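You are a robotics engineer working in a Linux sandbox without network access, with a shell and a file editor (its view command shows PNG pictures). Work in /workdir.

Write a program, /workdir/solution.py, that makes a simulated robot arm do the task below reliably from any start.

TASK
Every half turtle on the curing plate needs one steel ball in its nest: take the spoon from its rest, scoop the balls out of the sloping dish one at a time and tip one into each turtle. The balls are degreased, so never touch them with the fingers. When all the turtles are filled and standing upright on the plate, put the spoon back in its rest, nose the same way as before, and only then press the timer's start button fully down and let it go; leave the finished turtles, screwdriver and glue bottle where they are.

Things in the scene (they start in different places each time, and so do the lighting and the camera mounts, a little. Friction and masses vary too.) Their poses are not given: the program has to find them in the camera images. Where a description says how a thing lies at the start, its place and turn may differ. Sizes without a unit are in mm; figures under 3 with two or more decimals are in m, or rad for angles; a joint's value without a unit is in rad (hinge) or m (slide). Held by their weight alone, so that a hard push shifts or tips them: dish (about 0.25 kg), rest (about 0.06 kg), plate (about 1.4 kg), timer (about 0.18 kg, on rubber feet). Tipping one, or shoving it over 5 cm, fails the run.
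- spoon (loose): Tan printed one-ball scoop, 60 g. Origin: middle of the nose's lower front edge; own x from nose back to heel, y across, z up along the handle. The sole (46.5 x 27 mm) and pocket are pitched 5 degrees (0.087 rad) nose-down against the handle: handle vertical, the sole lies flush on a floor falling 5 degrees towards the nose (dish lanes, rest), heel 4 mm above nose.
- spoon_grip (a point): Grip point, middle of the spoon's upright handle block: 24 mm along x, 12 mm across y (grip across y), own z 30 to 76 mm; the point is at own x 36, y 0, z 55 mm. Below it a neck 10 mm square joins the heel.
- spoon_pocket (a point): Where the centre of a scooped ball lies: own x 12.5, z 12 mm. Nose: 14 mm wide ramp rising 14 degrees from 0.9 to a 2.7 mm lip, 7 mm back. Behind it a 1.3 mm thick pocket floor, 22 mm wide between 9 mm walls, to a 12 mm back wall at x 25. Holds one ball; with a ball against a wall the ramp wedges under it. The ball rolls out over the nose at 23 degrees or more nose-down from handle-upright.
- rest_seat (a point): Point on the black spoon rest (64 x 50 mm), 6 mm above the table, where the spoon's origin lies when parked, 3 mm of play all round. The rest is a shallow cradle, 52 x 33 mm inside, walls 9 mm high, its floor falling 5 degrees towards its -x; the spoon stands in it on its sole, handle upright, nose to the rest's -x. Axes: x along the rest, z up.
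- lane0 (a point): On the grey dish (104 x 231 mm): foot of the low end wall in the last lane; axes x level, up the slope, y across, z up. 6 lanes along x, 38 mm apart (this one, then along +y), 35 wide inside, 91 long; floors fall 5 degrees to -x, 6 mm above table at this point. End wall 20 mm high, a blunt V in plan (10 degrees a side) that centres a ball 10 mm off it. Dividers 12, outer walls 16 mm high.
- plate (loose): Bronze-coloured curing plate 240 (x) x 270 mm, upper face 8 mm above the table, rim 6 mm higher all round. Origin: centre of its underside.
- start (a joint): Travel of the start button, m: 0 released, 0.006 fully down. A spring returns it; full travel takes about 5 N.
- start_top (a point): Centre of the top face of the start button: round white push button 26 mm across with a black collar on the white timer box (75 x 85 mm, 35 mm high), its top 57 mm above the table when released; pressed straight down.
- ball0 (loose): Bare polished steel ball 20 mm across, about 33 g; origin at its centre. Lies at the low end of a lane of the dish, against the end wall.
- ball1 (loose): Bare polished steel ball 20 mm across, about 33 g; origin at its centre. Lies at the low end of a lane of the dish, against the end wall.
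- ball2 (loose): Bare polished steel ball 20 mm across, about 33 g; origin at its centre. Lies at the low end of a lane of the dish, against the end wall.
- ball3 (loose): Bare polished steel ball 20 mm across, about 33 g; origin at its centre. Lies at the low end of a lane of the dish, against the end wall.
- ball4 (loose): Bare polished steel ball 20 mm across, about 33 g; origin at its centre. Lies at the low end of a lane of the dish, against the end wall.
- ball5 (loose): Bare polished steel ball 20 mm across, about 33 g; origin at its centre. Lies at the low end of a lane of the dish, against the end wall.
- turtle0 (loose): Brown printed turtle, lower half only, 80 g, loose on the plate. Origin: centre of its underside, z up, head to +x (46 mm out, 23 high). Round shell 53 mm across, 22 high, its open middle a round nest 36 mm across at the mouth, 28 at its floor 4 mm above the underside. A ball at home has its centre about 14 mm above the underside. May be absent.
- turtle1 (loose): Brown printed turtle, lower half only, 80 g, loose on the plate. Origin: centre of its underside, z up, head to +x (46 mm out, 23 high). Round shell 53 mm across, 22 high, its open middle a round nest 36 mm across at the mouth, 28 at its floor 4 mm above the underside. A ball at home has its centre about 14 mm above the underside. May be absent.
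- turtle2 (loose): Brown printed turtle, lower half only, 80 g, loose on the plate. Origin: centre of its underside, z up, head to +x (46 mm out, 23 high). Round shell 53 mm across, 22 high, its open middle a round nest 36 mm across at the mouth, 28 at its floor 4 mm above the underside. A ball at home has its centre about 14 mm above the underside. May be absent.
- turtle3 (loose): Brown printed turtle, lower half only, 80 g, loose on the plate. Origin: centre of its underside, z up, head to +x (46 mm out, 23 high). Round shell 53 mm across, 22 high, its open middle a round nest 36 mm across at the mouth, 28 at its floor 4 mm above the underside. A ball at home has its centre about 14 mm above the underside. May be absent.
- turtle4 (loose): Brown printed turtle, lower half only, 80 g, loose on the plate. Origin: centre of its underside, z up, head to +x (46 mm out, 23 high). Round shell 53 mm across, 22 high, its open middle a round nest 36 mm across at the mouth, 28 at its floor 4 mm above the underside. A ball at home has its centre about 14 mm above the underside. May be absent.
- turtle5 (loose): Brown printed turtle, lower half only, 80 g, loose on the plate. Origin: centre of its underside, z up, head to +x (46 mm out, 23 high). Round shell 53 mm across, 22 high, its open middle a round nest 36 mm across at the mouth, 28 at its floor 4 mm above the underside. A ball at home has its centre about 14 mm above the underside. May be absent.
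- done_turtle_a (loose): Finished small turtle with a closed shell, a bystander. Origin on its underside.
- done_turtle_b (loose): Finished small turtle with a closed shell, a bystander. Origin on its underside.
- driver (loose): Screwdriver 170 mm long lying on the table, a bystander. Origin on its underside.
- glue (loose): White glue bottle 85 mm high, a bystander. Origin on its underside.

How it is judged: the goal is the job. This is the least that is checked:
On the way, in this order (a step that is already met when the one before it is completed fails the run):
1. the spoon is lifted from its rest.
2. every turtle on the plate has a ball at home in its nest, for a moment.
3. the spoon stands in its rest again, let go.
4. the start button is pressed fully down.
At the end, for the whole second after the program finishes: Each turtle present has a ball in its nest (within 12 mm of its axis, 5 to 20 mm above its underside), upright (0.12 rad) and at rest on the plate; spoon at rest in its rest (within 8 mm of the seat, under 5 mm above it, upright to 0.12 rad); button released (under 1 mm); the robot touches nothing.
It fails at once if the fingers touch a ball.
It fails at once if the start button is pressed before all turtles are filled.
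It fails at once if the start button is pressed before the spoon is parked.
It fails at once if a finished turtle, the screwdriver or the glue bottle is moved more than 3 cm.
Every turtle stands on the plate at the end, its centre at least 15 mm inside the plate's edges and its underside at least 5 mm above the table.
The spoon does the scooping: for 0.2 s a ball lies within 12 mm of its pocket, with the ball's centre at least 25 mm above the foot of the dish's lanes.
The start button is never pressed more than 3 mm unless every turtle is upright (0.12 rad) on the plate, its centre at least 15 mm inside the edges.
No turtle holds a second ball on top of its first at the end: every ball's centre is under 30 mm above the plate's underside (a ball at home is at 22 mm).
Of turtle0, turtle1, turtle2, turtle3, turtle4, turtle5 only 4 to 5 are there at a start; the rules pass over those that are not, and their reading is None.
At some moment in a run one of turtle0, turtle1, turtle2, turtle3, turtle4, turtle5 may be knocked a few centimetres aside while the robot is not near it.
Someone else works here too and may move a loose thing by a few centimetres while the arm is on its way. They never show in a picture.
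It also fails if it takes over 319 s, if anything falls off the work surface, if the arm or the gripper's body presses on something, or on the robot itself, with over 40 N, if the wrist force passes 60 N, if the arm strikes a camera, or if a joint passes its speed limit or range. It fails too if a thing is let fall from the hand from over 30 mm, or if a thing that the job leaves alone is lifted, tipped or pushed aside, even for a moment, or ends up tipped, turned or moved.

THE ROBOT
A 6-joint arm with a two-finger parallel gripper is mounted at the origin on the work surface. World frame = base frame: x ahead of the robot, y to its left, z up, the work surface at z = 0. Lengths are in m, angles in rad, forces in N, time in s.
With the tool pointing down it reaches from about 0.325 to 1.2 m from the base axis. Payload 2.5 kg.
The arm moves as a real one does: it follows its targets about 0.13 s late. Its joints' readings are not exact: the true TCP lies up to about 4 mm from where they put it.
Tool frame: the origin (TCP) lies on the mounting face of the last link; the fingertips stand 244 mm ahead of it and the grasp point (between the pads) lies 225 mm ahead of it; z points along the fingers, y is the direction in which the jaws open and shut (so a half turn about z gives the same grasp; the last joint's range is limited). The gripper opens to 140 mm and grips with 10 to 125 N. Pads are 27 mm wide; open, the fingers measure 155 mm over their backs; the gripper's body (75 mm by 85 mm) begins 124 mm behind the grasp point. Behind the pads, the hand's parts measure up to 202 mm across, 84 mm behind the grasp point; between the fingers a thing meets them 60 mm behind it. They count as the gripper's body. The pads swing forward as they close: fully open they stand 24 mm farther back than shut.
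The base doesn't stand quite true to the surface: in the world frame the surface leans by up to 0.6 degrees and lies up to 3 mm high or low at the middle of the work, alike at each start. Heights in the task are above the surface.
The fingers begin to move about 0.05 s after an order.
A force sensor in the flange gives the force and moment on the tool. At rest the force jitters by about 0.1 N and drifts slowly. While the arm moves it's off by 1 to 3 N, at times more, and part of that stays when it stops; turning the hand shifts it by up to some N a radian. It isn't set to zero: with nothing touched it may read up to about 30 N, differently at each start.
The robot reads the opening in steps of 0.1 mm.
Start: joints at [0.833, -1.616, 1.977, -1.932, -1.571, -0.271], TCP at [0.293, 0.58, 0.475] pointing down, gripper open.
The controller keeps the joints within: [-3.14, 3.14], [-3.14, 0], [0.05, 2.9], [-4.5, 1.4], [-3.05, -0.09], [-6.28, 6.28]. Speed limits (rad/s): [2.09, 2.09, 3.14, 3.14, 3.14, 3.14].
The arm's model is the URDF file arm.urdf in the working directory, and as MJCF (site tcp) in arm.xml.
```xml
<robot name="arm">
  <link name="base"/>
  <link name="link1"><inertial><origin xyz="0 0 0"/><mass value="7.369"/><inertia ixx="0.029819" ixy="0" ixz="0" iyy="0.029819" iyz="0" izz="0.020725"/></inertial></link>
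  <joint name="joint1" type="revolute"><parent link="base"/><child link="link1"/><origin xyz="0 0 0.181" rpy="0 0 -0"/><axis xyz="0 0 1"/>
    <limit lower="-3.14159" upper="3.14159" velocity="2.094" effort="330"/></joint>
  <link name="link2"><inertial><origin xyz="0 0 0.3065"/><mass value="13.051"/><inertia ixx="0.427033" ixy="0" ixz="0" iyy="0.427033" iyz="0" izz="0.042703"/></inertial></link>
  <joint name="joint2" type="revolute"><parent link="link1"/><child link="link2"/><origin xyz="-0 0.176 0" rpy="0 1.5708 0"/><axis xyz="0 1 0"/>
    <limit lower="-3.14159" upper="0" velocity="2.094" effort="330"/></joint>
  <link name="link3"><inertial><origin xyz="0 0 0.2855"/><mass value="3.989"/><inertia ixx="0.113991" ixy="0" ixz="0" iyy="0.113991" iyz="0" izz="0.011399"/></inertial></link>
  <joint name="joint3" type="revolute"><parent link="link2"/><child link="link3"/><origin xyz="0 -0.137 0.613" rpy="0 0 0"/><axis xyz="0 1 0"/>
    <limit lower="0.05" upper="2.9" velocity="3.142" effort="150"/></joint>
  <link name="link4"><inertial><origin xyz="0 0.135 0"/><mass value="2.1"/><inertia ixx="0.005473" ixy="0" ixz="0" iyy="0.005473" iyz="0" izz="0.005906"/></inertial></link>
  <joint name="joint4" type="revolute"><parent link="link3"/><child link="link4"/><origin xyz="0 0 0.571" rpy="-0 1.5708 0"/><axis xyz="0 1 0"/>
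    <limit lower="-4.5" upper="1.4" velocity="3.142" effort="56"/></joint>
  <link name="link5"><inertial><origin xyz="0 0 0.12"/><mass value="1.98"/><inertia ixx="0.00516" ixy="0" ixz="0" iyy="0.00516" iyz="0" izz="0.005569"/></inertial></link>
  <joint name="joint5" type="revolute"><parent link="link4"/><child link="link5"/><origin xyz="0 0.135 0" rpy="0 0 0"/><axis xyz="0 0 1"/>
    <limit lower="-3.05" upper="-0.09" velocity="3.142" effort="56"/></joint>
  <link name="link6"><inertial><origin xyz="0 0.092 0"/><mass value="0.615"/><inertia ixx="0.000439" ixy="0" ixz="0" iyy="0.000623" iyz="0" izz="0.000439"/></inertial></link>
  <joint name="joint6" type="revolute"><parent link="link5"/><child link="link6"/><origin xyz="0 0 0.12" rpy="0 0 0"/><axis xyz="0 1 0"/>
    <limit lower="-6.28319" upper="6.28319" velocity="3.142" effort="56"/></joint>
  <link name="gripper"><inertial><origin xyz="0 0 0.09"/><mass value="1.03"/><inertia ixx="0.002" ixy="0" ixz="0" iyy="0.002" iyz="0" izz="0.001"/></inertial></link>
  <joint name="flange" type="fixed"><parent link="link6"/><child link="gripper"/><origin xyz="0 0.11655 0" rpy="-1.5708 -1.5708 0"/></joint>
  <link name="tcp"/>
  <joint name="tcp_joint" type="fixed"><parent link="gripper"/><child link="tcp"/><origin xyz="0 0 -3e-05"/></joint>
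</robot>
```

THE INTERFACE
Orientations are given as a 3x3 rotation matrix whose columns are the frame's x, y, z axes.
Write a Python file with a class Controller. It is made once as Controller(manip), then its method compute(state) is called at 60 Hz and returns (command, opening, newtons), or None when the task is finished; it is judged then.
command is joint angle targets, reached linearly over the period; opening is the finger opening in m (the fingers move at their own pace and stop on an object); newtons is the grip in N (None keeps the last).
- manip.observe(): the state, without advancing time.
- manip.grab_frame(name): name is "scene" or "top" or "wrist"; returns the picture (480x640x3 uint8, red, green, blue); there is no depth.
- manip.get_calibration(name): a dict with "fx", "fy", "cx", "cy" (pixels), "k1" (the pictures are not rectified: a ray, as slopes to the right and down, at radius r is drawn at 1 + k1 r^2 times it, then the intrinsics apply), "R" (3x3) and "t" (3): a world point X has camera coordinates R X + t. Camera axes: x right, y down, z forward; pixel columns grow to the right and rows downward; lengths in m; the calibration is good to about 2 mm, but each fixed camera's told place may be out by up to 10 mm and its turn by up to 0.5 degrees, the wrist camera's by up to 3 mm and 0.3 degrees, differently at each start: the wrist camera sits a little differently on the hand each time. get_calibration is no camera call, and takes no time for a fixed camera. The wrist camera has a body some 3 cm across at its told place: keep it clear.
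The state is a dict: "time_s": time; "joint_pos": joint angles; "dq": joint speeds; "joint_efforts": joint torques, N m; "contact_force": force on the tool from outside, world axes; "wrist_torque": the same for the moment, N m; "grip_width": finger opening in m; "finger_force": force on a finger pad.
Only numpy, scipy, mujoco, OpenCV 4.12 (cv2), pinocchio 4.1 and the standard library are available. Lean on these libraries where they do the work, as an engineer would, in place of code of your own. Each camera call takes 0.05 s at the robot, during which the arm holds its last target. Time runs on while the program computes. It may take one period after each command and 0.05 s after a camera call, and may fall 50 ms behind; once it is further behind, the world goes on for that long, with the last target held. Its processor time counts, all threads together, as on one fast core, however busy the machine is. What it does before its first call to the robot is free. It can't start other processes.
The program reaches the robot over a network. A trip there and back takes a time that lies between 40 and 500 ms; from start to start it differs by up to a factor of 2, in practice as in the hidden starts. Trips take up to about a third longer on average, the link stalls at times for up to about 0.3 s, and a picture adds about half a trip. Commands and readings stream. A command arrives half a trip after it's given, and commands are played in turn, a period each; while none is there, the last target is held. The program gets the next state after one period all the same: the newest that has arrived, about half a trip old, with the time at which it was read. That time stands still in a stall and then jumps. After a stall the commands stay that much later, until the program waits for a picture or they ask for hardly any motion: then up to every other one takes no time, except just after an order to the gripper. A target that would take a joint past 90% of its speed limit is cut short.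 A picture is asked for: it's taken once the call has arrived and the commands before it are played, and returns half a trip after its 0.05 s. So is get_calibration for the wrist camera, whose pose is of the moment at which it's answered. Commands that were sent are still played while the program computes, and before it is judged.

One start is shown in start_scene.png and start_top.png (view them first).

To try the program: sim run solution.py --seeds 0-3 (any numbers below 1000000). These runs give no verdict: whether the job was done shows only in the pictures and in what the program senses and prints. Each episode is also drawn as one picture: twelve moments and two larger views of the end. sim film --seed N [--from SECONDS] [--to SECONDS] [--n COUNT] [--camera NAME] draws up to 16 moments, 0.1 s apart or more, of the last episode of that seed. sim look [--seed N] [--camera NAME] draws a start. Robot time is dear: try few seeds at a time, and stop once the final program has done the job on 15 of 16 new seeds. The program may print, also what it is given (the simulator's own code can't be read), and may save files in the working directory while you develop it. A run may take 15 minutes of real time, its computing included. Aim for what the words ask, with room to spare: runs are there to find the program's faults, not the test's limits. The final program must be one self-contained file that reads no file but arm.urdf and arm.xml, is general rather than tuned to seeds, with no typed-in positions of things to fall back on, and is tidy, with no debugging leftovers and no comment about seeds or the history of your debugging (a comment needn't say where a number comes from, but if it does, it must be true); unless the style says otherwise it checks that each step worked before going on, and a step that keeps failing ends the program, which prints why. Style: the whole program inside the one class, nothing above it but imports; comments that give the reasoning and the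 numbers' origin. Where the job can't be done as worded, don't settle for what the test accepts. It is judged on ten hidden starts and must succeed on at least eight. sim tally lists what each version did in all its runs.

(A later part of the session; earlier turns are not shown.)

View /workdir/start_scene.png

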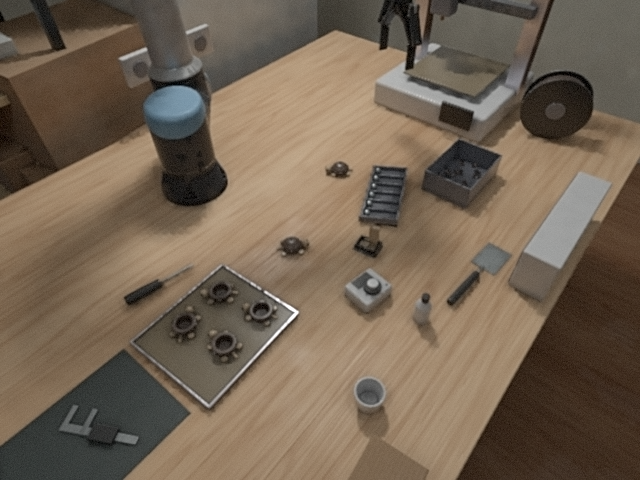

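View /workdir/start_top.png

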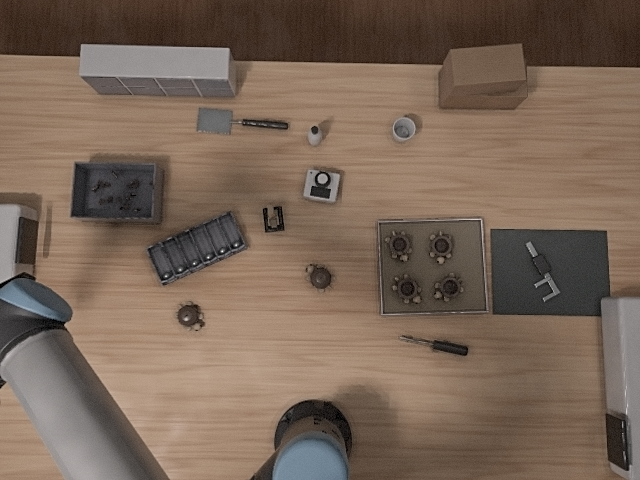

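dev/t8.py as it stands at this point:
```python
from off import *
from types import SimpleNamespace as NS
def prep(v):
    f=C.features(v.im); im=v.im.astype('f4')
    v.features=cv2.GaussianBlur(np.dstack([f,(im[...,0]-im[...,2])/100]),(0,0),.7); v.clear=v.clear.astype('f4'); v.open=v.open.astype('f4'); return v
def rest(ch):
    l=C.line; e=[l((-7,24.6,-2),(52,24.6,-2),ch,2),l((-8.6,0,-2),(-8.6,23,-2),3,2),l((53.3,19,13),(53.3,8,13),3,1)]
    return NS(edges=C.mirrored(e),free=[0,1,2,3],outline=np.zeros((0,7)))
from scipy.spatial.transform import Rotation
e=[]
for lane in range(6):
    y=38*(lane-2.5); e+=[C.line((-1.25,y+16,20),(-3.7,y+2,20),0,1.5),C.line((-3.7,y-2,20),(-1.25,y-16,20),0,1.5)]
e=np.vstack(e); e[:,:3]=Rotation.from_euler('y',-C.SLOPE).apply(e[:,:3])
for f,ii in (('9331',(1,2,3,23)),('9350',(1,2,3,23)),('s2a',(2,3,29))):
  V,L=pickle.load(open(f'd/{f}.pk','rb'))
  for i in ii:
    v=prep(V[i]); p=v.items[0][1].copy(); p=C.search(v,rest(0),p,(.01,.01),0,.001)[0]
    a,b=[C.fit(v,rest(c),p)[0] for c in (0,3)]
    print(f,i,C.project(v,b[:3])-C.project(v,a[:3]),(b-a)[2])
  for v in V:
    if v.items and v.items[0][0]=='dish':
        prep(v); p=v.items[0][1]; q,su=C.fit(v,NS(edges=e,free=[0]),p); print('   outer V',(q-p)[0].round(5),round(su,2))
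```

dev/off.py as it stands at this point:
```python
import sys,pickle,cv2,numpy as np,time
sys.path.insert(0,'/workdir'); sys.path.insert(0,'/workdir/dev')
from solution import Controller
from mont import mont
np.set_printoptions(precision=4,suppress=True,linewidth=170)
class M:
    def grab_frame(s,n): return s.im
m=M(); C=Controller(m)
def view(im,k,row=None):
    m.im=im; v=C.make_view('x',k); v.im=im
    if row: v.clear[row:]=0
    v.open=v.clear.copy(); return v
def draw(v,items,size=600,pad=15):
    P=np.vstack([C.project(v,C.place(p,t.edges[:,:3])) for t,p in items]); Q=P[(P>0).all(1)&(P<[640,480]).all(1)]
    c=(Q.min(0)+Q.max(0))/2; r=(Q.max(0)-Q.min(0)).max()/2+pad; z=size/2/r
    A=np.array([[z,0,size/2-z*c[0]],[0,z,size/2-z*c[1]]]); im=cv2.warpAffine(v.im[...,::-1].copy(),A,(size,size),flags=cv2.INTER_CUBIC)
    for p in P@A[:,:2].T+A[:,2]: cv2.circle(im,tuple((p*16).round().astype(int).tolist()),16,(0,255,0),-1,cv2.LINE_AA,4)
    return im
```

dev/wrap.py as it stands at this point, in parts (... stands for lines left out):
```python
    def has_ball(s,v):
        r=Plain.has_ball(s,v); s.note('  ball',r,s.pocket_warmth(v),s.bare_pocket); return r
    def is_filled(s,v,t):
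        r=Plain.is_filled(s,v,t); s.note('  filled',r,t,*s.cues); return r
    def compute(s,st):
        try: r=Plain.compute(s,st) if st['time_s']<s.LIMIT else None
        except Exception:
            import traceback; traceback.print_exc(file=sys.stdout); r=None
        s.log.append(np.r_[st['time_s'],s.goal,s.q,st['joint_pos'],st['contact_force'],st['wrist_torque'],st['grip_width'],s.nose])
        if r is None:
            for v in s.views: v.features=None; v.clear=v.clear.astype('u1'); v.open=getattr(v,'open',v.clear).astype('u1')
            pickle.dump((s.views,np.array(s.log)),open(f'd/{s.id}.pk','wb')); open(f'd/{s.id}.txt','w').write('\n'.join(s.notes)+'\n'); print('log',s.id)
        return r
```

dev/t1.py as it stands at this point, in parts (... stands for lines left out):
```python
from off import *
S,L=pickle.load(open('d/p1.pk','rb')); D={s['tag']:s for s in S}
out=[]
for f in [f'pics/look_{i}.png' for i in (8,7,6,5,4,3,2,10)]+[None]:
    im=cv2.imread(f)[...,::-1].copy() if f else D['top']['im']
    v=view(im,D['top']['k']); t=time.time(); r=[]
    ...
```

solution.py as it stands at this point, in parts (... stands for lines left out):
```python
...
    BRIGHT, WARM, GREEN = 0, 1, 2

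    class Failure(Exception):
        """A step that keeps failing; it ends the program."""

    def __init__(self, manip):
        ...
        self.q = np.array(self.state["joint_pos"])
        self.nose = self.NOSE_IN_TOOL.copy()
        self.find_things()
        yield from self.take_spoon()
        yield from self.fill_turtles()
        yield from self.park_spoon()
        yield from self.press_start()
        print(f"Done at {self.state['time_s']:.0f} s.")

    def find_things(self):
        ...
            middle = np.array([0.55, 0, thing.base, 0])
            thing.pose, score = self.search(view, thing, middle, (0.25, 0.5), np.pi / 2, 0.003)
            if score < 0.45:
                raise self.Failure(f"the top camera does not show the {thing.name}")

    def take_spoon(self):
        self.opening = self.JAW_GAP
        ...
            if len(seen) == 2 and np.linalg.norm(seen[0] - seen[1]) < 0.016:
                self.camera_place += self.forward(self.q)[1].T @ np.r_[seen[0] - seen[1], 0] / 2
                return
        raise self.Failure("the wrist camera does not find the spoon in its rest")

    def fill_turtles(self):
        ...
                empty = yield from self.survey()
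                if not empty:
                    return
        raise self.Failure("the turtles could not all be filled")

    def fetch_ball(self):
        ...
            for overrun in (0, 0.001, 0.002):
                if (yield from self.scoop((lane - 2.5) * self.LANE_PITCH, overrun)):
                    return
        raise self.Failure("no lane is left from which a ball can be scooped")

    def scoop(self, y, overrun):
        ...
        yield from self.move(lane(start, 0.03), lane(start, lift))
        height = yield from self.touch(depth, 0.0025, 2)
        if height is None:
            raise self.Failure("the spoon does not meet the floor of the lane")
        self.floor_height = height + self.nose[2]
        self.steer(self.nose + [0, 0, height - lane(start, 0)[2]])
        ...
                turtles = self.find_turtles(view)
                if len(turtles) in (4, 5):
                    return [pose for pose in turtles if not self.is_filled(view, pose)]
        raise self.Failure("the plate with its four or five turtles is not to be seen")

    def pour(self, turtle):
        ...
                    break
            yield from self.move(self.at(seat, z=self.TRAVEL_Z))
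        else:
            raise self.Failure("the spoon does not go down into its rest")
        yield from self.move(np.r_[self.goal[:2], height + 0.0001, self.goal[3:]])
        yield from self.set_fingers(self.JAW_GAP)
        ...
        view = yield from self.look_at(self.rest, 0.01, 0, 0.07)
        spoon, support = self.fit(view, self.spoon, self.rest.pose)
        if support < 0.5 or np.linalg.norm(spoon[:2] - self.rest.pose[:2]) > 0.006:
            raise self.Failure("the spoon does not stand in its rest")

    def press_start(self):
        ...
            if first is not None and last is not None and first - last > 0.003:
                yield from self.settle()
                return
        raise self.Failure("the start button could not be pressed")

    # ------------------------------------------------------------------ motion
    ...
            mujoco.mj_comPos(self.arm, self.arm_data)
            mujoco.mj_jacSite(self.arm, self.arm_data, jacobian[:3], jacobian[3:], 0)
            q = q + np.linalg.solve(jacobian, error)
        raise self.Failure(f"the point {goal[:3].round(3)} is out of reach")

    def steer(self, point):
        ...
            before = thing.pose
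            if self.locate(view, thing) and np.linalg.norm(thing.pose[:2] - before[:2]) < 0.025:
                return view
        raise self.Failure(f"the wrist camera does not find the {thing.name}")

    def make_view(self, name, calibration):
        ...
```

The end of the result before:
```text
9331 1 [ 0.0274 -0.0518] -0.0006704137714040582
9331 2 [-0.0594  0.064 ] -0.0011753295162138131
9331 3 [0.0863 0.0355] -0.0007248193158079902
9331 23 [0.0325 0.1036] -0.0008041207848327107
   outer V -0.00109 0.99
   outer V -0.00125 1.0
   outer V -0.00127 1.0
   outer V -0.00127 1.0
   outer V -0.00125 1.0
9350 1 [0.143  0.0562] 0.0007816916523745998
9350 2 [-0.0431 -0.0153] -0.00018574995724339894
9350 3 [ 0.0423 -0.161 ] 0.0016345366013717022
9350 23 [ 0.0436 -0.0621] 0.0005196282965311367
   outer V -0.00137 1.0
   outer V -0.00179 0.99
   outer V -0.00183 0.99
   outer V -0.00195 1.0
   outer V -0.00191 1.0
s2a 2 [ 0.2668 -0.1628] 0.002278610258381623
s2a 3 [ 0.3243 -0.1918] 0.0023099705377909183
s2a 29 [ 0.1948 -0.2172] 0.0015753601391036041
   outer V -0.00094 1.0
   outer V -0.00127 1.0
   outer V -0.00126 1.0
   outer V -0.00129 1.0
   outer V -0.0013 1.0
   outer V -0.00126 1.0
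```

```bash
cd /workdir; cat >> dev/t8.py <<'E'
S,L=pickle.load(open('d/p1.pk','rb')); D={s['tag']:s for s in S}
for t in ('sp','sp180','sp90','sp_hi'):
    v=prep(view(D[t]['im'],D[t]['k'],275)); p=C.search(v,rest(0),np.array([.6,.08,.006,-.1]),(.02,.02),0,.001)[0]
    a,b=[C.fit(v,rest(c),p)[0] for c in (0,3)]
    print(t,C.project(v,b[:3])-C.project(v,a[:3]),(b-a)[2])
E
python dev/t8.py | tail -4
```

```text
sp [ 0.0244 -0.002 ] -0.00010602946642678402
sp180 [0.1064 0.1315] -0.00032652997242018766
sp90 [0.0367 0.1019] -0.0008230895126889607
sp_hi [-0.0121  0.0115] 1.7348454867498198e-05
```

```bash
cd /workdir; cat > solution.py <<'E'
from functools import cache
from types import SimpleNamespace

import cv2
import mujoco
import numpy as np
from scipy.optimize import least_squares
from scipy.spatial.transform import Rotation


class Controller:
    """Scoops one ball into each half turtle, parks the spoon and starts the timer.

    The top camera tells roughly where things are. Just before each action the wrist camera fits an
    edge model to the thing concerned, so the arm's own position error (up to 4 mm) drops out and a
    thing that was moved is found again. Heights that must be exact are felt with the force sensor.

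    The job is a generator that yields once per control period. A thing's pose is (x, y, z, yaw).
    An arm goal is (x, y, z, yaw, pitch) of the spoon's nose, pitch positive nose-down; the empty
    hand is steered by the point where the nose would be. The spoon is gripped with its nose on the
    camera's side (tool x = -spoon x, tool z = -spoon z), which keeps nose and pocket in the picture.
    """

    RATE = 60

    # From the task's description.
    SLOPE = np.radians(5)                         # of the lanes, the rest's floor and the spoon's sole
    LANE_PITCH = 0.038
    PLATE_FACE = 0.008
    NEST_MOUTH = 0.022
    BUTTON_TOP = 0.057
    HANDLE_WIDTH = 0.012
    NOSE_IN_TOOL = np.array([0.036, 0, 0.280])    # grasp point (225 mm) on the spoon's grip point (36, 55 mm)
    TIPS_IN_TOOL = np.array([0, 0, 0.244])
    POCKET_FROM_NOSE = np.array([-0.0125, 0, -0.012])     # in tool axes

    # Chosen.
    TRAVEL_Z = 0.105                # 20 mm over the glue bottle, the tallest thing on the way
    CARRY_PITCH = np.radians(-8)    # nose up: 31 degrees from the pitch at which the ball rolls out
    JAW_GAP = 0.045                 # 16 mm clear on each side of the handle, narrow enough for its neighbours
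    GRIP_N = 80                     # firm, so that touching a floor with the nose does not turn the spoon

    BRIGHT, ORANGE, GREEN = range(3)    # the channels made by features()

    class Failure(Exception):
        """A step that keeps failing; it ends the program."""

    def __init__(self, manip):
        cv2.setNumThreads(1)
        self.manip = manip
        self.arm = mujoco.MjModel.from_xml_path("arm.xml")
        self.arm_data = mujoco.MjData(self.arm)
        self.build_models()
        self.nose = self.NOSE_IN_TOOL       # the steered point, in the tool frame
        self.opening = self.JAW_GAP
        self.holding = False
        self.floor_height = None            # TCP height at which the spoon last met a lane's floor
        self.lanes_left = list(range(6))
        self.steps = self.job()

    def compute(self, state):
        self.state = state
        try:
            next(self.steps)
        except StopIteration:
            return None
        except self.Failure as reason:
            print(f"Stopped at {state['time_s']:.0f} s: {reason}.")
            return None
        return self.q, self.opening, self.GRIP_N

    # ---------------------------------------------------------------- the job

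    def job(self):
        self.take_bearings()
        yield from self.calibrate_camera()
        yield from self.take_spoon()
        yield from self.fill_turtles()
        yield from self.park_spoon()
        yield from self.press_start()
        print(f"Done at {self.state['time_s']:.0f} s.")

    def take_bearings(self):
        """Note where the arm and its camera are, and find the things in the top picture."""
        self.q = np.array(self.state["joint_pos"])
        position, axes = self.forward(self.q)
        self.goal = np.r_[position + axes @ self.nose, np.arctan2(-axes[1, 0], -axes[0, 0]), 0]
        self.lens = self.manip.get_calibration("wrist")
        self.camera_axes = axes.T @ self.lens["R"].T
        self.camera_place = axes.T @ (-self.lens["R"].T @ self.lens["t"] - position)

        # Search the table in front of the robot (x 0.3 to 0.8 m, y within 0.5 m), for things turned
        # by up to a quarter turn from facing it.
        view = self.make_view("top", self.manip.get_calibration("top"))
        for thing in (self.dish, self.rest, self.plate, self.timer):
            middle = np.array([0.55, 0, thing.height, 0])
            thing.pose, score = self.search(view, thing, middle, (0.25, 0.5), np.pi / 2, 0.003)
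            if score < 0.55:
                raise self.Failure(f"the top camera does not show the {thing.name}")

    def calibrate_camera(self):
        """Correct the wrist camera's told place from two looks at the spoon, half a turn apart.

        The camera's error turns with the hand, so it is half the difference between the sightings.
        """
        for _ in range(3):
            seen = []
            for turn in (-np.pi, 0):
                # The rest's middle is 23 mm behind its seat; the camera is about 30 mm ahead of the nose.
                middle = self.at(self.rest.pose, 0.023)[:4] + [0, 0, 0, turn]
                yield from self.travel(self.at(middle, 0.03, 0, self.TRAVEL_Z))
                view = yield from self.look()
                if self.locate(view, self.rest):
                    seen.append(self.find_near(view, self.spoon, self.rest.pose))
            if len(seen) == 2 and all(pose is not None for pose in seen):
                error = np.r_[seen[0][:2] - seen[1][:2], 0] / 2
                if np.linalg.norm(error) < 0.008:       # any more, and the spoon was moved meanwhile
                    self.camera_place += self.forward(self.q)[1].T @ error
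                    return
        raise self.Failure("the wrist camera does not find the spoon in its rest")

    def take_spoon(self):
        for _ in range(3):
            spoon = yield from self.see_parked_spoon()
            if spoon is None:
                continue
            yield from self.move(self.at(spoon, z=0.07), self.at(spoon))
            yield from self.set_fingers(0)
            if self.handle_is_gripped():
                self.holding = True
                self.seat_height = self.forward(self.q)[0][2]
                return
            yield from self.set_fingers(self.JAW_GAP)
        raise self.Failure("the spoon could not be gripped")

    def see_parked_spoon(self):
        """The spoon's pose in its rest, or None; seen with the fingertips 30 mm over the handle."""
        view = yield from self.look_at(self.rest, 0.01, 0, 0.07)
        return self.find_near(view, self.spoon, self.rest.pose)

    def handle_is_gripped(self):
        return abs(self.state["grip_width"] - self.HANDLE_WIDTH) < 0.003

    def fill_turtles(self):
        # So far only the top camera has seen the dish: look from a safe height before going low.
        yield from self.look_at(self.dish, 0.06, self.lane_y(0), self.TRAVEL_Z)
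        empty, loaded = None, False
        for _ in range(10):     # five turtles, and as many pours again that may have to be called off
            if not loaded:
                yield from self.fetch_ball()
            if empty is None:
                empty = yield from self.survey()
            filled, loaded = (yield from self.pour(empty.pop())) if empty else (False, True)
            # Take stock after any surprise, and at the end in case a knock has spilled a ball.
            if not filled or not empty:
                empty = yield from self.survey()
                if not empty:
                    return
        raise self.Failure("the turtles could not all be filled")

    def lane_y(self, lane):
        return (lane - 2.5) * self.LANE_PITCH

    def fetch_ball(self):
        while self.lanes_left:
            y = self.lane_y(self.lanes_left.pop(0))
            for overrun in (0, 0.001, 0.002):       # a miss is most likely a stroke that stopped short
                if (yield from self.scoop(y, overrun)):
                    return
        raise self.Failure("no lane is left from which a ball can be scooped")

    def scoop(self, y, overrun):
        """Set the spoon down in a lane and slide it under the ball; tell whether the ball is in it."""
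        def lane(x, lift, pitch=np.radians(1)):
            # One degree nose-down, more than the table may lean, so that it is the nose that touches.
            return self.at(self.dish.pose, x, y, x * np.tan(self.SLOPE) + lift, pitch)

        start = 0.027       # 7 mm clear of the ball, the heel 17 mm clear of the lane's upper end
        view = yield from self.look_at(self.dish, start, y, 0.035)
        self.measure_spoon(view)
        if self.floor_height is None:       # the grip's height is known only to a few millimetres
            lift = 0.008
        else:                               # neighbouring lanes differ by 0.4 mm at most
            lift = self.floor_height + 0.002 - self.nose[2] - lane(start, 0)[2]
        yield from self.move(lane(start, 0.03), lane(start, lift))
        yield from self.zero_force()
        height = yield from self.touch(0.018, 0.0025, 2)
        if height is None:
            raise self.Failure("the spoon does not meet the floor of the lane")

        # The touch tells how far ahead of the hand the nose really is, which also sharpens the
        # picture's measure of it across.
        self.floor_height = height + self.nose[2]
        self.steer(self.nose + [0, 0, height - lane(start, 0)[2]])
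        self.measure_spoon(view)

        # Skim 0.3 mm over the floor so as not to drag the dish. The 14 mm nose meets the 10 degree V
        # 1.2 mm short of its apex, and the ball is over the lip only in the last millimetre before
        # that: so go right up to the wall, then lift and tip back while the wall is still close.
        end = 0.001 - overrun
        yield from self.move(lane(start, 0.0003))
        yield from self.move(lane(end, 0.0003), speed=0.04)
        yield from self.hold(0.15)
        yield from self.move(lane(end + 0.001, 0.009, self.CARRY_PITCH), lane(0.008, 0.035, self.CARRY_PITCH))
        return self.has_ball((yield from self.look()))

    def measure_spoon(self, view):
        """Measure where the empty spoon sits in the hand, seen against the grey dish."""
        position, axes = view.tool
        unmasked = SimpleNamespace(**{**vars(view), "clear": np.ones_like(view.clear)})
        spoon = self.find_near(unmasked, self.spoon, np.r_[position + axes @ self.nose, view.yaw])
        if spoon is None or not self.handle_is_gripped():
            raise self.Failure("the spoon is no longer held as it was gripped")
        self.steer(axes.T @ (spoon[:3] - position))
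        self.bare_pocket = self.pocket_warmth(view)

    def pour_yaw(self):
        """Square to the plate, nose towards the table's middle.

        The hand then tips sideways, rather than towards the base, where the arm would fold up.
        """
        x, y, _, yaw = self.plate.pose
        outwards = np.arctan2(y, x) + np.copysign(np.pi / 2, y)
        return yaw + np.pi / 2 * round((outwards - yaw) / (np.pi / 2))

    def survey(self):
        """The poses of the empty turtles, seen from where the whole plate just fits beside the spoon."""
        for attempt in range(4):
            sideways = (0, 0, 0.07, -0.07)[attempt]     # a new angle of view moves any glare
            yield from self.travel(self.at(np.r_[self.plate.pose[:3], self.pour_yaw()], 0.12, sideways, 0.29))
            view = yield from self.look()
            if self.locate(view, self.plate):
                turtles = self.find_turtles(view)
                if len(turtles) in (4, 5):
                    if not all(map(self.is_on_plate, turtles)):
                        raise self.Failure("a turtle has been knocked onto the plate's rim")
                    return [pose for pose in turtles if not self.is_filled(view, pose)]
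        raise self.Failure("the plate with its four or five turtles is not to be seen")

    def is_on_plate(self, turtle):
        """The task wants its centre 15 mm inside the edges of the 240 x 270 mm plate."""
        offset = self.place(np.r_[0, 0, 0, -self.plate.pose[3]], turtle[:3] - self.plate.pose[:3])
        return abs(offset[0]) < 0.105 and abs(offset[1]) < 0.12

    def pour(self, turtle):
        """Tip the ball into a turtle if it is still there; return (turtle filled, ball still in spoon)."""
        turtle = np.r_[turtle[:3], self.pour_yaw()]
        lookout = self.at(turtle, 0.033, 0, self.TRAVEL_Z - self.PLATE_FACE)    # shell just clear of the nose
        yield from self.travel(lookout)
        view = yield from self.look()
        if not self.has_ball(view):
            return False, False
        plate, support = self.fit(view, self.plate, self.plate.pose)
        turtle[2] = plate[2] + self.PLATE_FACE
        turtle = self.find_near(view, self.turtle, turtle)
        if support < 0.6 or turtle is None or self.is_filled(view, turtle):
            return False, True

        def over_nest(lift, degrees):
            # The ball leaves with its centre ahead of the nose and rolling, so stop 11 mm short of the axis.
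            return self.at(turtle, 0.011, 0, self.NEST_MOUTH + lift, np.radians(degrees))

        # Turn about the nose, 4 mm over the rim: clear of it, with a short drop for the ball.
        # 33 degrees is 10 more than the ball needs.
        yield from self.move(over_nest(0.05, 3), over_nest(0.007, 14))
        yield from self.move(over_nest(0.004, 33), pitch_speed=0.6)
        yield from self.hold(0.3)
        yield from self.move(over_nest(0.05, 15), lookout)
        view = yield from self.look()
        turtle = self.find_near(view, self.turtle, turtle)
        return turtle is not None and self.is_filled(view, turtle), self.has_ball(view)

    def park_spoon(self):
        for _ in range(3):
            yield from self.look_at(self.rest, 0.06, 0, self.TRAVEL_Z)      # from behind, or the spoon hides it
            seat = np.r_[self.rest.pose[:2], self.seat_height - self.nose[2], self.rest.pose[3]]
            yield from self.move(self.at(seat, z=self.TRAVEL_Z), self.at(seat, z=0.012))
            # Nothing may be felt on the way past the 9 mm walls; then the floor must be.
            yield from self.zero_force()
            if (yield from self.touch(0.009, 0.005, 2.5)) is None:
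                height = yield from self.touch(0.007, 0.002, 2)
                if height is not None:
                    break
            yield from self.move(self.at(seat, z=self.TRAVEL_Z))
        else:
            raise self.Failure("the spoon does not go down into its rest")
        yield from self.move(np.r_[self.goal[:2], height + 0.0001, self.goal[3:]])
        yield from self.set_fingers(self.JAW_GAP)
        self.holding = False
        yield from self.move(self.at(seat, z=0.07))
        for _ in range(3):
            spoon = yield from self.see_parked_spoon()
            if spoon is not None and np.linalg.norm(spoon[:2] - self.rest.pose[:2]) < 0.006:
                return
        raise self.Failure("the spoon does not stand in its rest")

    def press_start(self):
        """Press the button with the shut fingertips: through its spring, then against its stop."""
        self.opening = 0
        for _ in range(3):
            self.steer(self.NOSE_IN_TOOL)
            yield from self.look_at(self.timer, 0, 0, 0.075)
            self.steer(self.TIPS_IN_TOOL)
            top = self.at(self.timer.pose, z=self.BUTTON_TOP)
            yield from self.move(self.at(top, z=0.05), self.at(top, z=0.008))
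            yield from self.zero_force()
            first = yield from self.touch(0.02, 0.005, 2)
            last = None if first is None else (yield from self.touch(0.009, 0.002, 8))   # full travel takes 5 N
            yield from self.hold(0.1)
            yield from self.move(self.at(top, z=0.06))
            # The button gives about 5 mm between those two forces; its collar would hardly give at all.
            if last is not None and first - last > 0.0025:
                yield from self.settle()
                return
        raise self.Failure("the start button could not be pressed")

    # ---------------------------------------------------------------- moving

    def forward(self, q):
        """The TCP's position and axes."""
        self.arm_data.qpos[:] = q
        mujoco.mj_kinematics(self.arm, self.arm_data)
        return self.arm_data.site_xpos[0].copy(), self.arm_data.site_xmat[0].reshape(3, 3).copy()

    def aim(self, goal):
        """Set the joint targets for a goal close to the last one, by Newton's method."""
        axes = Rotation.from_euler("ZY", [goal[3], -goal[4]]).as_matrix() * [-1, 1, -1]
        position = goal[:3] - axes @ self.nose
        q, jacobian = self.q, np.zeros((6, 6))
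        for _ in range(20):
            now, now_axes = self.forward(q)
            error = np.r_[position - now, Rotation.from_matrix(axes @ now_axes.T).as_rotvec()]
            if np.abs(error).max() < 1e-5:
                self.goal, self.q = goal, q
                return
            mujoco.mj_comPos(self.arm, self.arm_data)
            mujoco.mj_jacSite(self.arm, self.arm_data, jacobian[:3], jacobian[3:], 0)
            q = q + np.linalg.solve(jacobian, error)
        raise self.Failure(f"the point {goal[:3].round(3)} is out of reach")

    def steer(self, point):
        """Let goals refer to another point of the tool; the arm does not move."""
        position, axes = self.forward(self.q)
        self.nose = point
        self.goal = np.r_[position + axes @ point, self.goal[3:]]

    def at(self, pose, x=0.0, y=0.0, z=0.0, pitch=0.0):
        """The goal at a point of a thing's own frame, the spoon's x along the thing's."""
        return np.r_[self.place(pose, np.array([x, y, z])), pose[3], pitch]

    def move(self, *goals, speed=0.6, pitch_speed=1.0):
        """Go through the goals in minimum-jerk legs, which overlap so that corners are rounded.

        Such a leg peaks at 1.875 d/T in speed and 5.8 d/T^2 in acceleration. The last joint is held
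        to about 70% of its speed limit, and acceleration to 1.5 m/s^2, a 9 degree tilt to the ball.
        """
        legs, last, end, last_seconds = [], self.goal, 0.0, 0.0
        for goal in goals:
            step = goal - last
            distance = np.linalg.norm(step[:3])
            wrist_turn = abs(step[3] - np.arctan2(goal[1], goal[0]) + np.arctan2(last[1], last[0]))
            seconds = max(1.875 * max(distance / speed, wrist_turn / 2.2, abs(step[4]) / pitch_speed),
                          np.sqrt(5.8 * (distance + self.nose[2] * abs(step[4])) / 1.5), 0.15)
            begin = end - 0.45 * min(seconds, last_seconds)
            legs.append((begin, seconds, step))
            last, end, last_seconds = goal, begin + seconds, seconds
        begins, durations, steps = map(np.array, zip(*legs))
        start = self.goal
        for tick in range(1, int(end * self.RATE) + 2):
            u = np.clip((tick / self.RATE - begins) / durations, 0, 1)
            self.aim(start + (u ** 3 * (10 - 15 * u + 6 * u * u)) @ steps)
            yield

    def travel(self, goal):
        """Move to a goal; unless it is close by, go by way of the safe height."""
        way = []
        if np.linalg.norm(goal[:2] - self.goal[:2]) > 0.04 or abs(goal[3] - self.goal[3]) > 0.7:
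            way = [np.r_[end[:2], self.TRAVEL_Z, end[3:]] for end in (self.goal, goal)
                   if end[2] < self.TRAVEL_Z - 0.008]
        yield from self.move(*way, goal)

    def hold(self, seconds):
        for _ in range(int(seconds * self.RATE)):
            yield

    def settle(self):
        """Wait until the readings show that the arm has arrived, however late the link is."""
        for _ in range(2 * self.RATE):
            if np.abs(self.state["joint_pos"] - self.q).max() < 2e-4:
                return
            yield

    def set_fingers(self, opening):
        """Order an opening, and wait until the fingers have moved and then stood for 0.2 s."""
        yield from self.settle()
        self.opening = opening
        before, readings = self.state["grip_width"], []
        for _ in range(3 * self.RATE):
            yield
            now, width = self.state["time_s"], self.state["grip_width"]
            readings.append((now, width))
            earlier = [w for t, w in readings if t < now - 0.2]
            if earlier and abs(width - earlier[-1]) < 0.0003 and abs(width - before) > 0.005:
                return

    def zero_force(self):
        """The sensor's offset changes with every move, so take it at rest just before a touch."""
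        yield from self.settle()
        samples = []
        for _ in range(6):
            samples.append(self.state["contact_force"][2])
            yield
        self.force_zero = np.mean(samples)

    def touch(self, depth, speed, newtons):
        """Creep down until pushed back by `newtons`; return the height read then, or None if never.

        Contact was measured to stiffen by about 12 N/mm, so the target may lead the last reading by
        only half a second's travel: that bounds the force when the link is slow or stalls.
        """
        bottom = self.goal[2] - depth
        for _ in range(int((3 * depth / speed + 2) * self.RATE)):
            position, axes = self.forward(self.state["joint_pos"])
            height = (position + axes @ self.nose)[2]
            if self.state["contact_force"][2] - self.force_zero > newtons:
                return height
            if height < bottom + 0.0002:
                break
            if self.goal[2] > max(bottom, height - 0.5 * speed):
                self.aim(self.goal - [0, 0, speed / self.RATE, 0, 0])
            yield
        return None

    # ---------------------------------------------------------------- seeing

    def make_view(self, name, calibration):
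        """A picture's features, its calibration and a mask, `clear`, of what the hand does not hide."""
        picture = self.manip.grab_frame(name)
        return SimpleNamespace(features=self.features(picture), clear=np.ones(picture.shape[:2], np.float32),
                               **calibration)

    @staticmethod
    def features(picture):
        """Three channels, scaled so that a plain edge is a step of some tenths in each.

        Orange parts wood from black, grey and white even in shadow or glare; green parts the
        plate from the turtles' reddish shells.
        """
        red, green, blue = cv2.split(picture.astype(np.float32))
        channels = [(red + green + blue) / 450, (red - blue) / 100, (2 * green - red - blue) / 35]
        return cv2.GaussianBlur(cv2.merge(channels), (0, 0), 0.7)

    def look(self):
        """Come to rest and take a wrist picture."""
        yield from self.settle()
        position, axes = self.forward(self.q)
        rotation = (axes @ self.camera_axes).T
        shift = -rotation @ (position + axes @ self.camera_place)
        view = self.make_view("wrist", dict(self.lens, R=rotation, t=shift))
        view.tool, view.yaw = (position, axes), self.goal[3]

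        # The hand fills the picture below its pads' front edge (13.5 mm from the axis, plus a
        # margin); between open fingers one sees a little farther.
        front = 0.018 if self.state["grip_width"] < 0.03 else 0.0
        row = self.project(view, position + axes @ (self.TIPS_IN_TOOL + [front, 0, 0]))[1]
        view.clear[int(row):] = 0
        if self.holding:        # the spoon's outline, with 5 mm to spare
            outline = self.nose + [[0.005, -0.019, 0], [0.005, 0.019, 0], [-0.04, 0.019, -0.02], [-0.04, -0.019, -0.02]]
            cv2.fillConvexPoly(view.clear, self.project(view, position + outline @ axes.T).astype(np.int32), 0)
        return view

    def look_at(self, thing, x, y, z):
        """Update a thing's pose from a point of its own frame; look again if it was not where expected."""
        for _ in range(3):
            expected = thing.pose
            yield from self.travel(self.at(expected, x, y, z))
            view = yield from self.look()
            if self.locate(view, thing) and np.linalg.norm(thing.pose[:2] - expected[:2]) < 0.025:
                return view
            z += 0.015      # a little higher, the hand hides less and shadows fall elsewhere
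        raise self.Failure(f"the wrist camera does not find the {thing.name}")

    @staticmethod
    def project(view, points):
        ray = points @ view.R.T + view.t
        slope = ray[..., :2] / ray[..., 2:]
        slope = slope * (1 + view.k1 * (slope ** 2).sum(-1, keepdims=True))
        return slope * [view.fx, view.fy] + [view.cx, view.cy]

    @staticmethod
    def place(pose, points):
        """Points of a thing's own frame, in the world."""
        c, s = np.cos(pose[3]), np.sin(pose[3])
        return points @ np.array([[c, s, 0], [-s, c, 0], [0, 0, 1]]) + pose[:3]

    @staticmethod
    def sample(image, pixels):
        return cv2.remap(image, pixels.astype(np.float32), None, cv2.INTER_LINEAR)

    @staticmethod
    def grid(xs, ys, z):
        x, y = np.meshgrid(xs, ys)
        return np.dstack([x, y, np.full_like(x, z)])

    def match(self, view, edges, guess, reach, turns, cell):
        """Score every shift and turn of a model in a plan view: the share of its edges that are seen.

        Returns scores[turn, row, column] and the position that each row and column stands for.
        """
        nx, ny = (int(r / cell) for r in reach)
        border = int(np.hypot(edges[:, 0], edges[:, 1]).max() / cell) + 2
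        xs, ys = (np.arange(-n - border, n + border + 1) * cell for n in (nx, ny))
        pixels = self.project(view, guess[:3] + self.grid(xs, ys, edges[:, 2].mean()))
        plan = self.sample(view.features, pixels)
        clear = cv2.erode(self.sample(view.clear, pixels), None)
        dx, dy = (cv2.Sobel(plan, cv2.CV_32F, *order, scale=0.25) for order in ((1, 0), (0, 1)))

        @cache
        def response(sector, channel):
            # Edges facing one of 16 directions. Capped, so that strong clutter counts no more than a
            # faint true edge, and spread by a cell to forgive the model's small errors.
            c, s = float(np.cos(sector * np.pi / 8)), float(np.sin(sector * np.pi / 8))
            gx, gy = dx[..., channel], dy[..., channel]
            across = np.clip((c * gx + s * gy - np.abs(c * gy - s * gx)) / 0.1, 0, 1) * clear
            return (across + 2 * cv2.dilate(across, None)) / 3

        facing, channels = np.arctan2(edges[:, 3], -edges[:, 4]), edges[:, 6].astype(int).tolist()
        scores = np.zeros((len(turns), 2 * ny + 1, 2 * nx + 1), np.float32)
        for score, yaw in zip(scores, guess[3] + turns):
            cells = np.rint(self.place(np.r_[0, 0, 0, yaw], edges[:, :3]) / cell).astype(int) + border
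            sectors = np.rint((facing + yaw) * 8 / np.pi).astype(int) % 16
            for (x, y, _), sector, channel in zip(cells.tolist(), sectors.tolist(), channels):
                score += response(sector, channel)[y:y + 2 * ny + 1, x:x + 2 * nx + 1]
        return scores / len(edges), guess[:3] + self.grid(xs[border:-border], ys[border:-border], 0)

    def search(self, view, thing, guess, reach, swing, cell=0.0015):
        """The best pose within `reach` (along x, y) and `swing` of a guess, good to a cell, and its score."""
        edges = np.vstack([thing.edges[::2], thing.outline])
        step = 1.5 * cell / np.hypot(edges[:, 0], edges[:, 1]).max()
        turns = np.arange(-int(swing / step), int(swing / step) + 1) * step
        scores, places = self.match(view, edges, guess, reach, turns, cell)
        turn, row, column = np.unravel_index(scores.argmax(), scores.shape)
        return np.r_[places[row, column], guess[3] + turns[turn]], scores.max()

    def fit(self, view, thing, pose):
        """Refine a pose to sub-pixel edges; also return the share of visible edges that fit within a pixel."""
        pose = pose.copy()
        points, along, channel = thing.edges[:, :3], thing.edges[:, 3:6], thing.edges[:, 6].astype(int)
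        index = np.arange(len(points))
        for reach in (4, 2, 2):
            # Find the steepest rise within `reach` pixels across each edge point.
            pixels = self.project(view, self.place(pose, points))
            tangent = self.project(view, self.place(pose, points + 0.001 * along)) - pixels
            normal = tangent[:, ::-1] * [1, -1] / np.linalg.norm(tangent, axis=1, keepdims=True)
            offsets = np.arange(-reach - 1, reach + 1.1, 0.5)
            lines = pixels[:, None] + offsets[:, None] * normal[:, None]
            visible = self.sample(view.clear, lines).min(1) > 0.99
            profile = self.sample(view.features, lines)[index, :, channel]
            rise = profile[:, 2:] - profile[:, :-2]
            peak = rise[:, 1:-1].argmax(1) + 1
            before, top, after = (rise[index, peak + k] for k in (-1, 0, 1))
            good = visible & (top > 0.02) & (top >= before) & (top >= after)
            if good.sum() < 12:
                return pose, 0.0
            vertex = 0.25 * (after - before) / np.maximum(2 * top - before - after, 1e-6)
            found = pixels + (offsets[peak + 1] + vertex)[:, None] * normal
            start = pose[thing.free]

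            def misses(change):
                # `change` is in mm and mrad; its small cost holds still what the picture does not show.
                pose[thing.free] = start + change / 1000
                miss = (self.project(view, self.place(pose, points[good])) - found[good]) * normal[good]
                return np.r_[miss.sum(1), 0.03 * change]

            best = least_squares(misses, np.zeros(len(start)), loss="cauchy", f_scale=reach / 4, ftol=1e-4)
            miss = misses(best.x)[:-len(start)]
        return pose, (np.abs(miss) < 1).sum() / visible.sum()

    def locate(self, view, thing):
        """Update the pose of a thing that may have moved by some centimetres; tell whether it was found."""
        pose, score = self.search(view, thing, thing.pose, (0.06, 0.06), np.radians(21))
        pose, support = self.fit(view, thing, pose)
        if score < 0.45 or support < 0.65:      # the hand may hide a third of a thing, which lowers its score
            return False
        thing.pose = pose
        return True

    def find_near(self, view, thing, guess):
        """The pose of a thing within 12 mm of a guess, or None."""
        pose, score = self.search(view, thing, guess, (0.012, 0.012), 0)
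        pose, support = self.fit(view, thing, pose)
        return pose if score > 0.5 and support > 0.5 else None

    def find_turtles(self, view):
        face = self.plate.pose + [0, 0, self.PLATE_FACE, 0]
        edges = np.vstack([self.turtle.edges, self.turtle.outline])
        (scores,), places = self.match(view, edges, face, (0.15, 0.15), np.zeros(1), 0.0015)
        turtles = []
        while scores.max() > 0.5:
            row, column = np.unravel_index(scores.argmax(), scores.shape)
            pose, support = self.fit(view, self.turtle, np.r_[places[row, column], 0])
            if support > 0.5:
                turtles.append(pose)
            cv2.circle(scores, (int(column), int(row)), 30, 0, -1)      # no other 53 mm shell within 45 mm
        return turtles

    def patch(self, view, centre):
        """The features round a point, in plan at 1 mm a cell, and each cell's distance from it in mm."""
        steps = np.arange(-24.0, 25.0)
        points = self.grid(steps, steps, 0)
        return self.sample(view.features, self.project(view, centre + points / 1000)), np.linalg.norm(points, axis=2)

    def warmth(self, features):
        """Orange for its brightness: about 0.5 for the spoon, 0.4 for a turtle and 0.15 for steel."""
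        return features[..., self.ORANGE] / (features[..., self.BRIGHT] + 0.13)

    def pocket_warmth(self, view):
        position, axes = view.tool
        plan, radius = self.patch(view, position + axes @ (self.nose + self.POCKET_FROM_NOSE))
        return np.median(self.warmth(plan[radius < 6]))

    def has_ball(self, view):
        return self.pocket_warmth(view) < 0.65 * self.bare_pocket

    def is_filled(self, view, turtle):
        """A ball shows as a small highlight and as grey within brown; either will do.

        Both are taken against the rim, which catches the same light and glare as the nest's floor.
        The limits lie between what pictures of empty and of filled nests showed.
        """
        plan, radius = self.patch(view, turtle[:3] + [0, 0, self.NEST_MOUTH])
        rim = np.median(plan[(radius > 20) & (radius < 23)], axis=0)
        plan, radius = self.patch(view, turtle[:3] + [0, 0, 0.014])     # the height of a ball's centre
        spot = cv2.GaussianBlur(plan, (0, 0), 2) - cv2.GaussianBlur(plan, (0, 0), 6)
        highlight = spot[radius < 11, self.BRIGHT].max() / rim[self.BRIGHT]
        greyness = self.warmth(rim) - np.percentile(self.warmth(plan[radius < 11]), 25)
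        return highlight > 0.35 or greyness > 0.13

    # ---------------------------------------------------------------- edge models
    # A model has a row for each edge point: its place (m), the edge's direction and its channel.
    # Seen from above, the channel is higher on the left of that direction. Arguments are in mm.

    @staticmethod
    def line(a, b, channel, spacing):
        a, b = np.array(a, float), np.array(b, float)
        length = np.linalg.norm(b - a)
        count = max(int(length / spacing), 2)
        points = a + np.outer((np.arange(count) + 0.5) / count, b - a)
        return np.c_[points / 1000, np.tile(np.r_[(b - a) / length, channel], (count, 1))]

    @staticmethod
    def ring(radius, z, sense, channel):
        angle = np.linspace(0, 2 * np.pi, 48, endpoint=False)
        c, s, one = np.cos(angle), np.sin(angle), np.ones(48)
        return np.c_[np.c_[radius * c, radius * s, z * one] / 1000, -sense * s, sense * c, 0 * one, channel * one]

    def box(self, x0, x1, y0, y1, z, sense, channel, spacing):
        corners = [(x0, y0, z), (x1, y0, z), (x1, y1, z), (x0, y1, z)][::sense]
        return np.vstack([self.line(corners[k - 1], corners[k], channel, spacing) for k in range(4)])

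    @staticmethod
    def mirrored(*parts):
        """The edges together with their mirror image in y."""
        edges = np.vstack(parts)
        return np.vstack([edges, edges * [1, -1, 1, -1, 1, -1, 1]])

    def build_models(self):
        """Sizes are the task's; those it leaves out, or that look a little different, come from wrist pictures.

        `edges` are fitted, `outline` only helps the search, `free` lists the parts of the pose that are
        fitted (a large thing's apparent size gives its height), `height` is the origin's above the table.
        """
        line, ring, box, bright, orange = self.line, self.ring, self.box, self.BRIGHT, self.ORANGE
        inside, outside = 1, -1     # where the channel is higher

        # Dish, from the middle of the row of V apexes: the light tops of the side walls and of the
        # 5 mm thick end walls, all pitched with the floor. The end walls' outer edge has more points
        # because a lit inner face blurs the inner one.
        lanes = []
        for lane in range(6):
            y = 1000 * self.lane_y(lane)
            wall = 16 if lane == 5 else 12
            lanes += [line((8, y + 17.5, wall), (86, y + 17.5, wall), bright, 5),
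                      line((0.45, y + 2, 20), (2.9, y + 16, 20), bright, 3),
                      line((-2.3, y + 16, 20), (-4.8, y + 2, 20), bright, 1.5)]
        edges = self.mirrored(*lanes)
        edges[:, :3] = Rotation.from_euler("y", -self.SLOPE).apply(edges[:, :3])
        self.dish = SimpleNamespace(name="dish", edges=edges, free=[0, 1, 2, 3], height=0.006,
                                    outline=box(-9, 95, -115.5, 115.5, 16, outside, orange, 6))

        # Spoon: the nose's front and sides, the pocket's front, sides and back.
        sides = [((0, 6, 0.9), (0, 0, 0.9)), ((5, 7, 2.6), (1, 7, 1.2)), ((6.3, 13, 6), (6.3, 8.5, 6)),
                 ((26, 13.5, 11.3), (8, 13.5, 9.7)), ((26.5, 7, 14.3), (26.5, 13, 14.3))]
        edges = self.mirrored(*(line(a, b, bright, 1) for a, b in sides))
        self.spoon = SimpleNamespace(edges=edges, free=[0, 1, 3], outline=edges[1::2])

        # Rest, from its seat: the base's sides and front and the rear wall's top, against the wood.
        edges = self.mirrored(line((-7, 24.6, -2), (52, 24.6, -2), orange, 2),
                              line((-8.6, 0, -2), (-8.6, 23, -2), orange, 2),
                              line((53.3, 19, 13), (53.3, 8, 13), orange, 1))
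        self.rest = SimpleNamespace(name="spoon rest", edges=edges, free=[0, 1, 2, 3], height=0.006,
                                    outline=np.vstack([edges[1::2], self.spoon.edges[::2]]))

        # Plate: the inner and outer edges of its shiny 4 mm rim.
        self.plate = SimpleNamespace(name="plate", edges=box(-116, 116, -131, 131, 14, outside, bright, 5),
                                     free=[0, 1, 2, 3], height=0,
                                     outline=box(-120, 120, -135, 135, 14, outside, orange, 20))

        # Turtle: the nest's mouth and the shell.
        self.turtle = SimpleNamespace(edges=ring(18.4, 22, outside, bright), free=[0, 1],
                                      outline=ring(25.5, 22, outside, self.GREEN))

        # Timer, from the table under the button: the button's face; its collar, the display and the box.
        self.timer = SimpleNamespace(name="timer", edges=ring(12.5, 57, inside, bright), free=[0, 1], height=0,
                                     outline=np.vstack([ring(20, 42, outside, bright)[::2],
                                                        box(-47, -21, -25, 25, 35, outside, bright, 5),
                                                        box(-53.5, 21.5, -42.5, 42.5, 35, outside, orange, 8)]))
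E
python - <<'E'
w=open('dev/wrap.py').read()
w=w.replace("; v.open=getattr(v,'open',v.clear).astype('u1')","")
w=w.replace("r=Plain.is_filled(s,v,t); s.note('  filled',r,t,*s.cues); return r","""r=Plain.is_filled(s,v,t)
        plan,rad=s.patch(v,t[:3]+[0,0,.022]); rim=np.median(plan[(rad>20)&(rad<23)],axis=0); plan,rad=s.patch(v,t[:3]+[0,0,.014])
        spot=cv2.GaussianBlur(plan,(0,0),2)-cv2.GaussianBlur(plan,(0,0),6)
        s.note('  filled',r,t,spot[rad<11,0].max()/rim[0],s.warmth(rim)-np.percentile(s.warmth(plan[rad<11]),25)); return r""")
w=w.replace("s.nose])","s.nose,s.phase()])").replace("    def compute(s,st):","""    def phase(s):
        g=s.steps; k=-1; N=['take_spoon','scoop','pour','park_spoon','press_start']
        while g is not None and hasattr(g,'gi_code'):
            if g.gi_code.co_name in N: k=N.index(g.gi_code.co_name)
            g=g.gi_yieldfrom
        return k
    def compute(s,st):""")
open('dev/wrap.py','w').write(w)
E
cat > dev/t9.py <<'E'
from off import *
def prep(v): v.features=C.features(v.im); v.clear=v.clear.astype('f4'); return v
S,L=pickle.load(open('d/p1.pk','rb'))
for i in (8,7,6,5,4,3,2,10):
    v=view(cv2.imread(f'pics/look_{i}.png')[...,::-1].copy(),S[0]['k'])
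    print([ (lambda p,s:(p[[0,1,3]].round(2).tolist(),round(float(s),2)))(*C.search(v,th,np.array([.55,0,th.height,0]),(.25,.5),np.pi/2,.003)) for th in (C.dish,C.rest,C.plate,C.timer)])
for f in ('9331','9350','s2a'):
  V,L=pickle.load(open(f'd/{f}.pk','rb'))
  for i,v in enumerate(V[1:],1):
    if not v.items: continue
    prep(v); n,p,su0=v.items[0]; th=getattr(C,n)
    if n in('dish','rest','timer') or v.tag=='survey':
        q,sc=C.search(v,th,p+[.02,-.03,0,.1],(.06,.06),.37); q,su=C.fit(v,th,q); x=''
        if n=='rest' and v.tag=='take_spoon': x=C.find_near(v,C.spoon,q); x=None if x is None else (x-q)*1e3
        if n=='plate': th.pose=q; T=C.find_turtles(v); x=[(bool(C.is_filled(v,t)),bool(C.is_on_plate(t))) for t in T]
        print(f,i,n,((q-p)*1e3).round(1),round(float(sc),2),round(su,2),round(su0,2),x)
E
python dev/t9.py
```

```text
[([0.44, -0.28, -0.12], 0.79), ([0.56, -0.09, -0.32], 0.89), ([0.5, 0.13, -0.08], 0.93), ([0.72, 0.09, 0.07], 0.87)]
[([0.43, 0.19, 0.18], 0.8), ([0.5, -0.03, -0.24], 0.89), ([0.47, -0.29, 0.05], 0.96), ([0.68, -0.04, 0.27], 0.87)]
[([0.49, -0.29, -0.27], 0.77), ([0.54, -0.01, -0.32], 0.82), ([0.51, 0.19, -0.08], 0.91), ([0.5, -0.1, -0.41], 0.92)]
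[([0.44, 0.24, -0.03], 0.85), ([0.57, -0.06, 0.0], 0.86), ([0.48, -0.26, -0.16], 0.86), ([0.71, 0.12, -0.07], 0.91)]
[([0.58, -0.25, 0.03], 0.81), ([0.63, -0.07, -0.08], 0.9), ([0.57, 0.2, -0.13], 0.87), ([0.46, -0.06, -0.27], 0.93)]
[([0.51, 0.17, 0.12], 0.83), ([0.46, -0.11, -0.16], 0.9), ([0.48, -0.31, -0.05], 0.89), ([0.7, -0.02, 0.14], 0.9)]
[([0.57, -0.2, 0.0], 0.91), ([0.57, 0.04, -0.08], 0.9), ([0.63, 0.22, -0.18], 0.93), ([0.43, 0.04, 0.07], 0.92)]
[([0.42, 0.23, 0.06], 0.8), ([0.5, -0.03, -0.32], 0.9), ([0.45, -0.29, 0.13], 0.83), ([0.61, 0.08, 0.0], 0.91)]
9331 1 rest [-3.9  0.2 -1.6 -1.3] 0.99 1.0 0.9 [  0.4593  -0.0162   0.     -10.0476]
9331 2 rest [-3.3  0.  -0.6  7.4] 0.98 1.0 0.92 [-0.236  -0.0988  0.     -8.3563]
9331 3 rest [-0.5  0.  -1.9 -0.8] 0.98 0.99 1.0 [ 0.751  -0.102   0.     -5.1852]
9331 4 dish [-0.1  0.  -0.1 -0.3] 0.75 1.0 1.0 
9331 5 dish [-0.2  0.  -0.  -0.9] 0.63 1.0 1.0 
9331 7 plate [-0.   0.   0.1  0.2] 0.96 1.0 1.0 [(False, True), (False, True), (False, True), (False, True)]
9331 10 dish [-0.2  0.  -0.1 -0.7] 0.64 1.0 1.0 
9331 14 dish [-0.2  0.  -0.1 -0.2] 0.64 1.0 1.0 
9331 18 dish [-0.1 -0.  -0.1  0.8] 0.64 1.0 1.0 
9331 22 plate [-0.  0. -0.  0.] 1.0 1.0 1.0 [(True, True), (True, True), (True, True), (True, True)]
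9331 23 rest [-3.3  0.2 -0.8 -0.2] 0.9 1.0 0.92 
9331 24 rest [-3.4  0.1 -1.9  6.8] 0.89 1.0 0.92 
9331 25 rest [-3.6  0.2 -2.   0.7] 0.89 1.0 0.91 
9350 1 rest [ 0.1 -0.2  1.7  1.9] 0.97 1.0 0.88 [0.5884 0.0679 0.     0.0938]
9350 2 rest [ 4.8 -0.6 -3.1  9.2] 0.96 1.0 0.98 [0.2615 0.0132 0.     6.7278]
9350 3 rest [-0.5  0.   0.6  3.5] 0.97 1.0 1.0 [ 1.1294  0.0385  0.     -6.2762]
9350 4 dish [-0.2 -0.1 -0.1  1.1] 0.93 0.97 0.93 
9350 5 dish [-0.7  0.1  0.1 -5.8] 0.63 0.93 0.88 
9350 7 plate [-0. -0.  0. -0.] 0.99 1.0 1.0 [(False, True), (False, True), (False, True), (False, True)]
9350 10 dish [-0.7  0.1  0.1 -5.4] 0.64 0.91 0.9 
9350 14 dish [-0.8  0.   0.1 -4. ] 0.64 0.92 0.86 
9350 18 dish [-0.8 -0.1  0.  -1. ] 0.64 0.92 0.85 
9350 22 plate [ 0.  0. -0. -0.] 1.0 1.0 1.0 [(True, True), (True, True), (True, True), (True, True)]
9350 23 rest [ 4.9 -0.5  0.3  9.5] 0.88 1.0 0.99 
9350 24 rest [ 4.  -0.5 -1.2  5.8] 0.87 1.0 0.92 
9350 25 rest [-0.2  0.2 -0.3 -0.9] 0.96 0.98 0.99 
9350 26 timer [-0.5  0.1  0.  -2.6] 0.96 1.0 0.71 
s2a 1 rest [-11.7   0.    2.9  14. ] 0.48 1.0 0.76 [15.2828 -0.4159  0.     -6.5724]
s2a 2 rest [-0.3 -0.1 -3.4  4.9] 0.97 1.0 0.94 [-0.1017  0.1003  0.     -6.3554]
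s2a 3 rest [-0.3 -0.4 -3.6  6.2] 0.97 1.0 0.71 [  0.2245   0.0472   0.     -13.6071]
s2a 4 dish [ 0.  -0.  -0.   0.5] 0.9 0.98 0.97 
s2a 5 dish [-0.2 -0.   0.1 -1.4] 0.62 0.98 0.98 
s2a 7 plate [ 0.  0.  0. -0.] 0.92 1.0 1.0 [(False, True), (False, True), (False, True), (False, True), (False, True)]
s2a 10 dish [-0.2  0.  -0.  -0.4] 0.64 0.98 0.97 
s2a 14 dish [-0.2 -0.   0.   0.4] 0.64 0.98 0.96 
s2a 17 plate [ 0.  0.  0. -0.] 0.98 1.0 1.0 [(True, True), (True, True), (False, True), (False, True), (False, True)]
s2a 20 dish [-0.2 -0.1 -0.   2. ] 0.64 0.99 0.97 
s2a 24 dish [-0.2 -0.1  0.   2.3] 0.63 0.98 0.97 
s2a 28 plate [-0.  0. -0. -0.] 0.95 1.0 1.0 [(True, True), (True, True), (True, True), (True, True), (True, True)]
s2a 29 rest [-0.   0.2  4.1 -0.2] 0.9 1.0 1.0 
s2a 30 rest [ 55.  -39.    3.   89.3] 0.42 1.0 0.48 
s2a 31 rest [  10.5   -3.7   15.5 -272.7] 0.38 0.62 0.25 
s2a 32 rest [  10.     6.9    3.3 -335.7] 0.41 0.54 0.24
```

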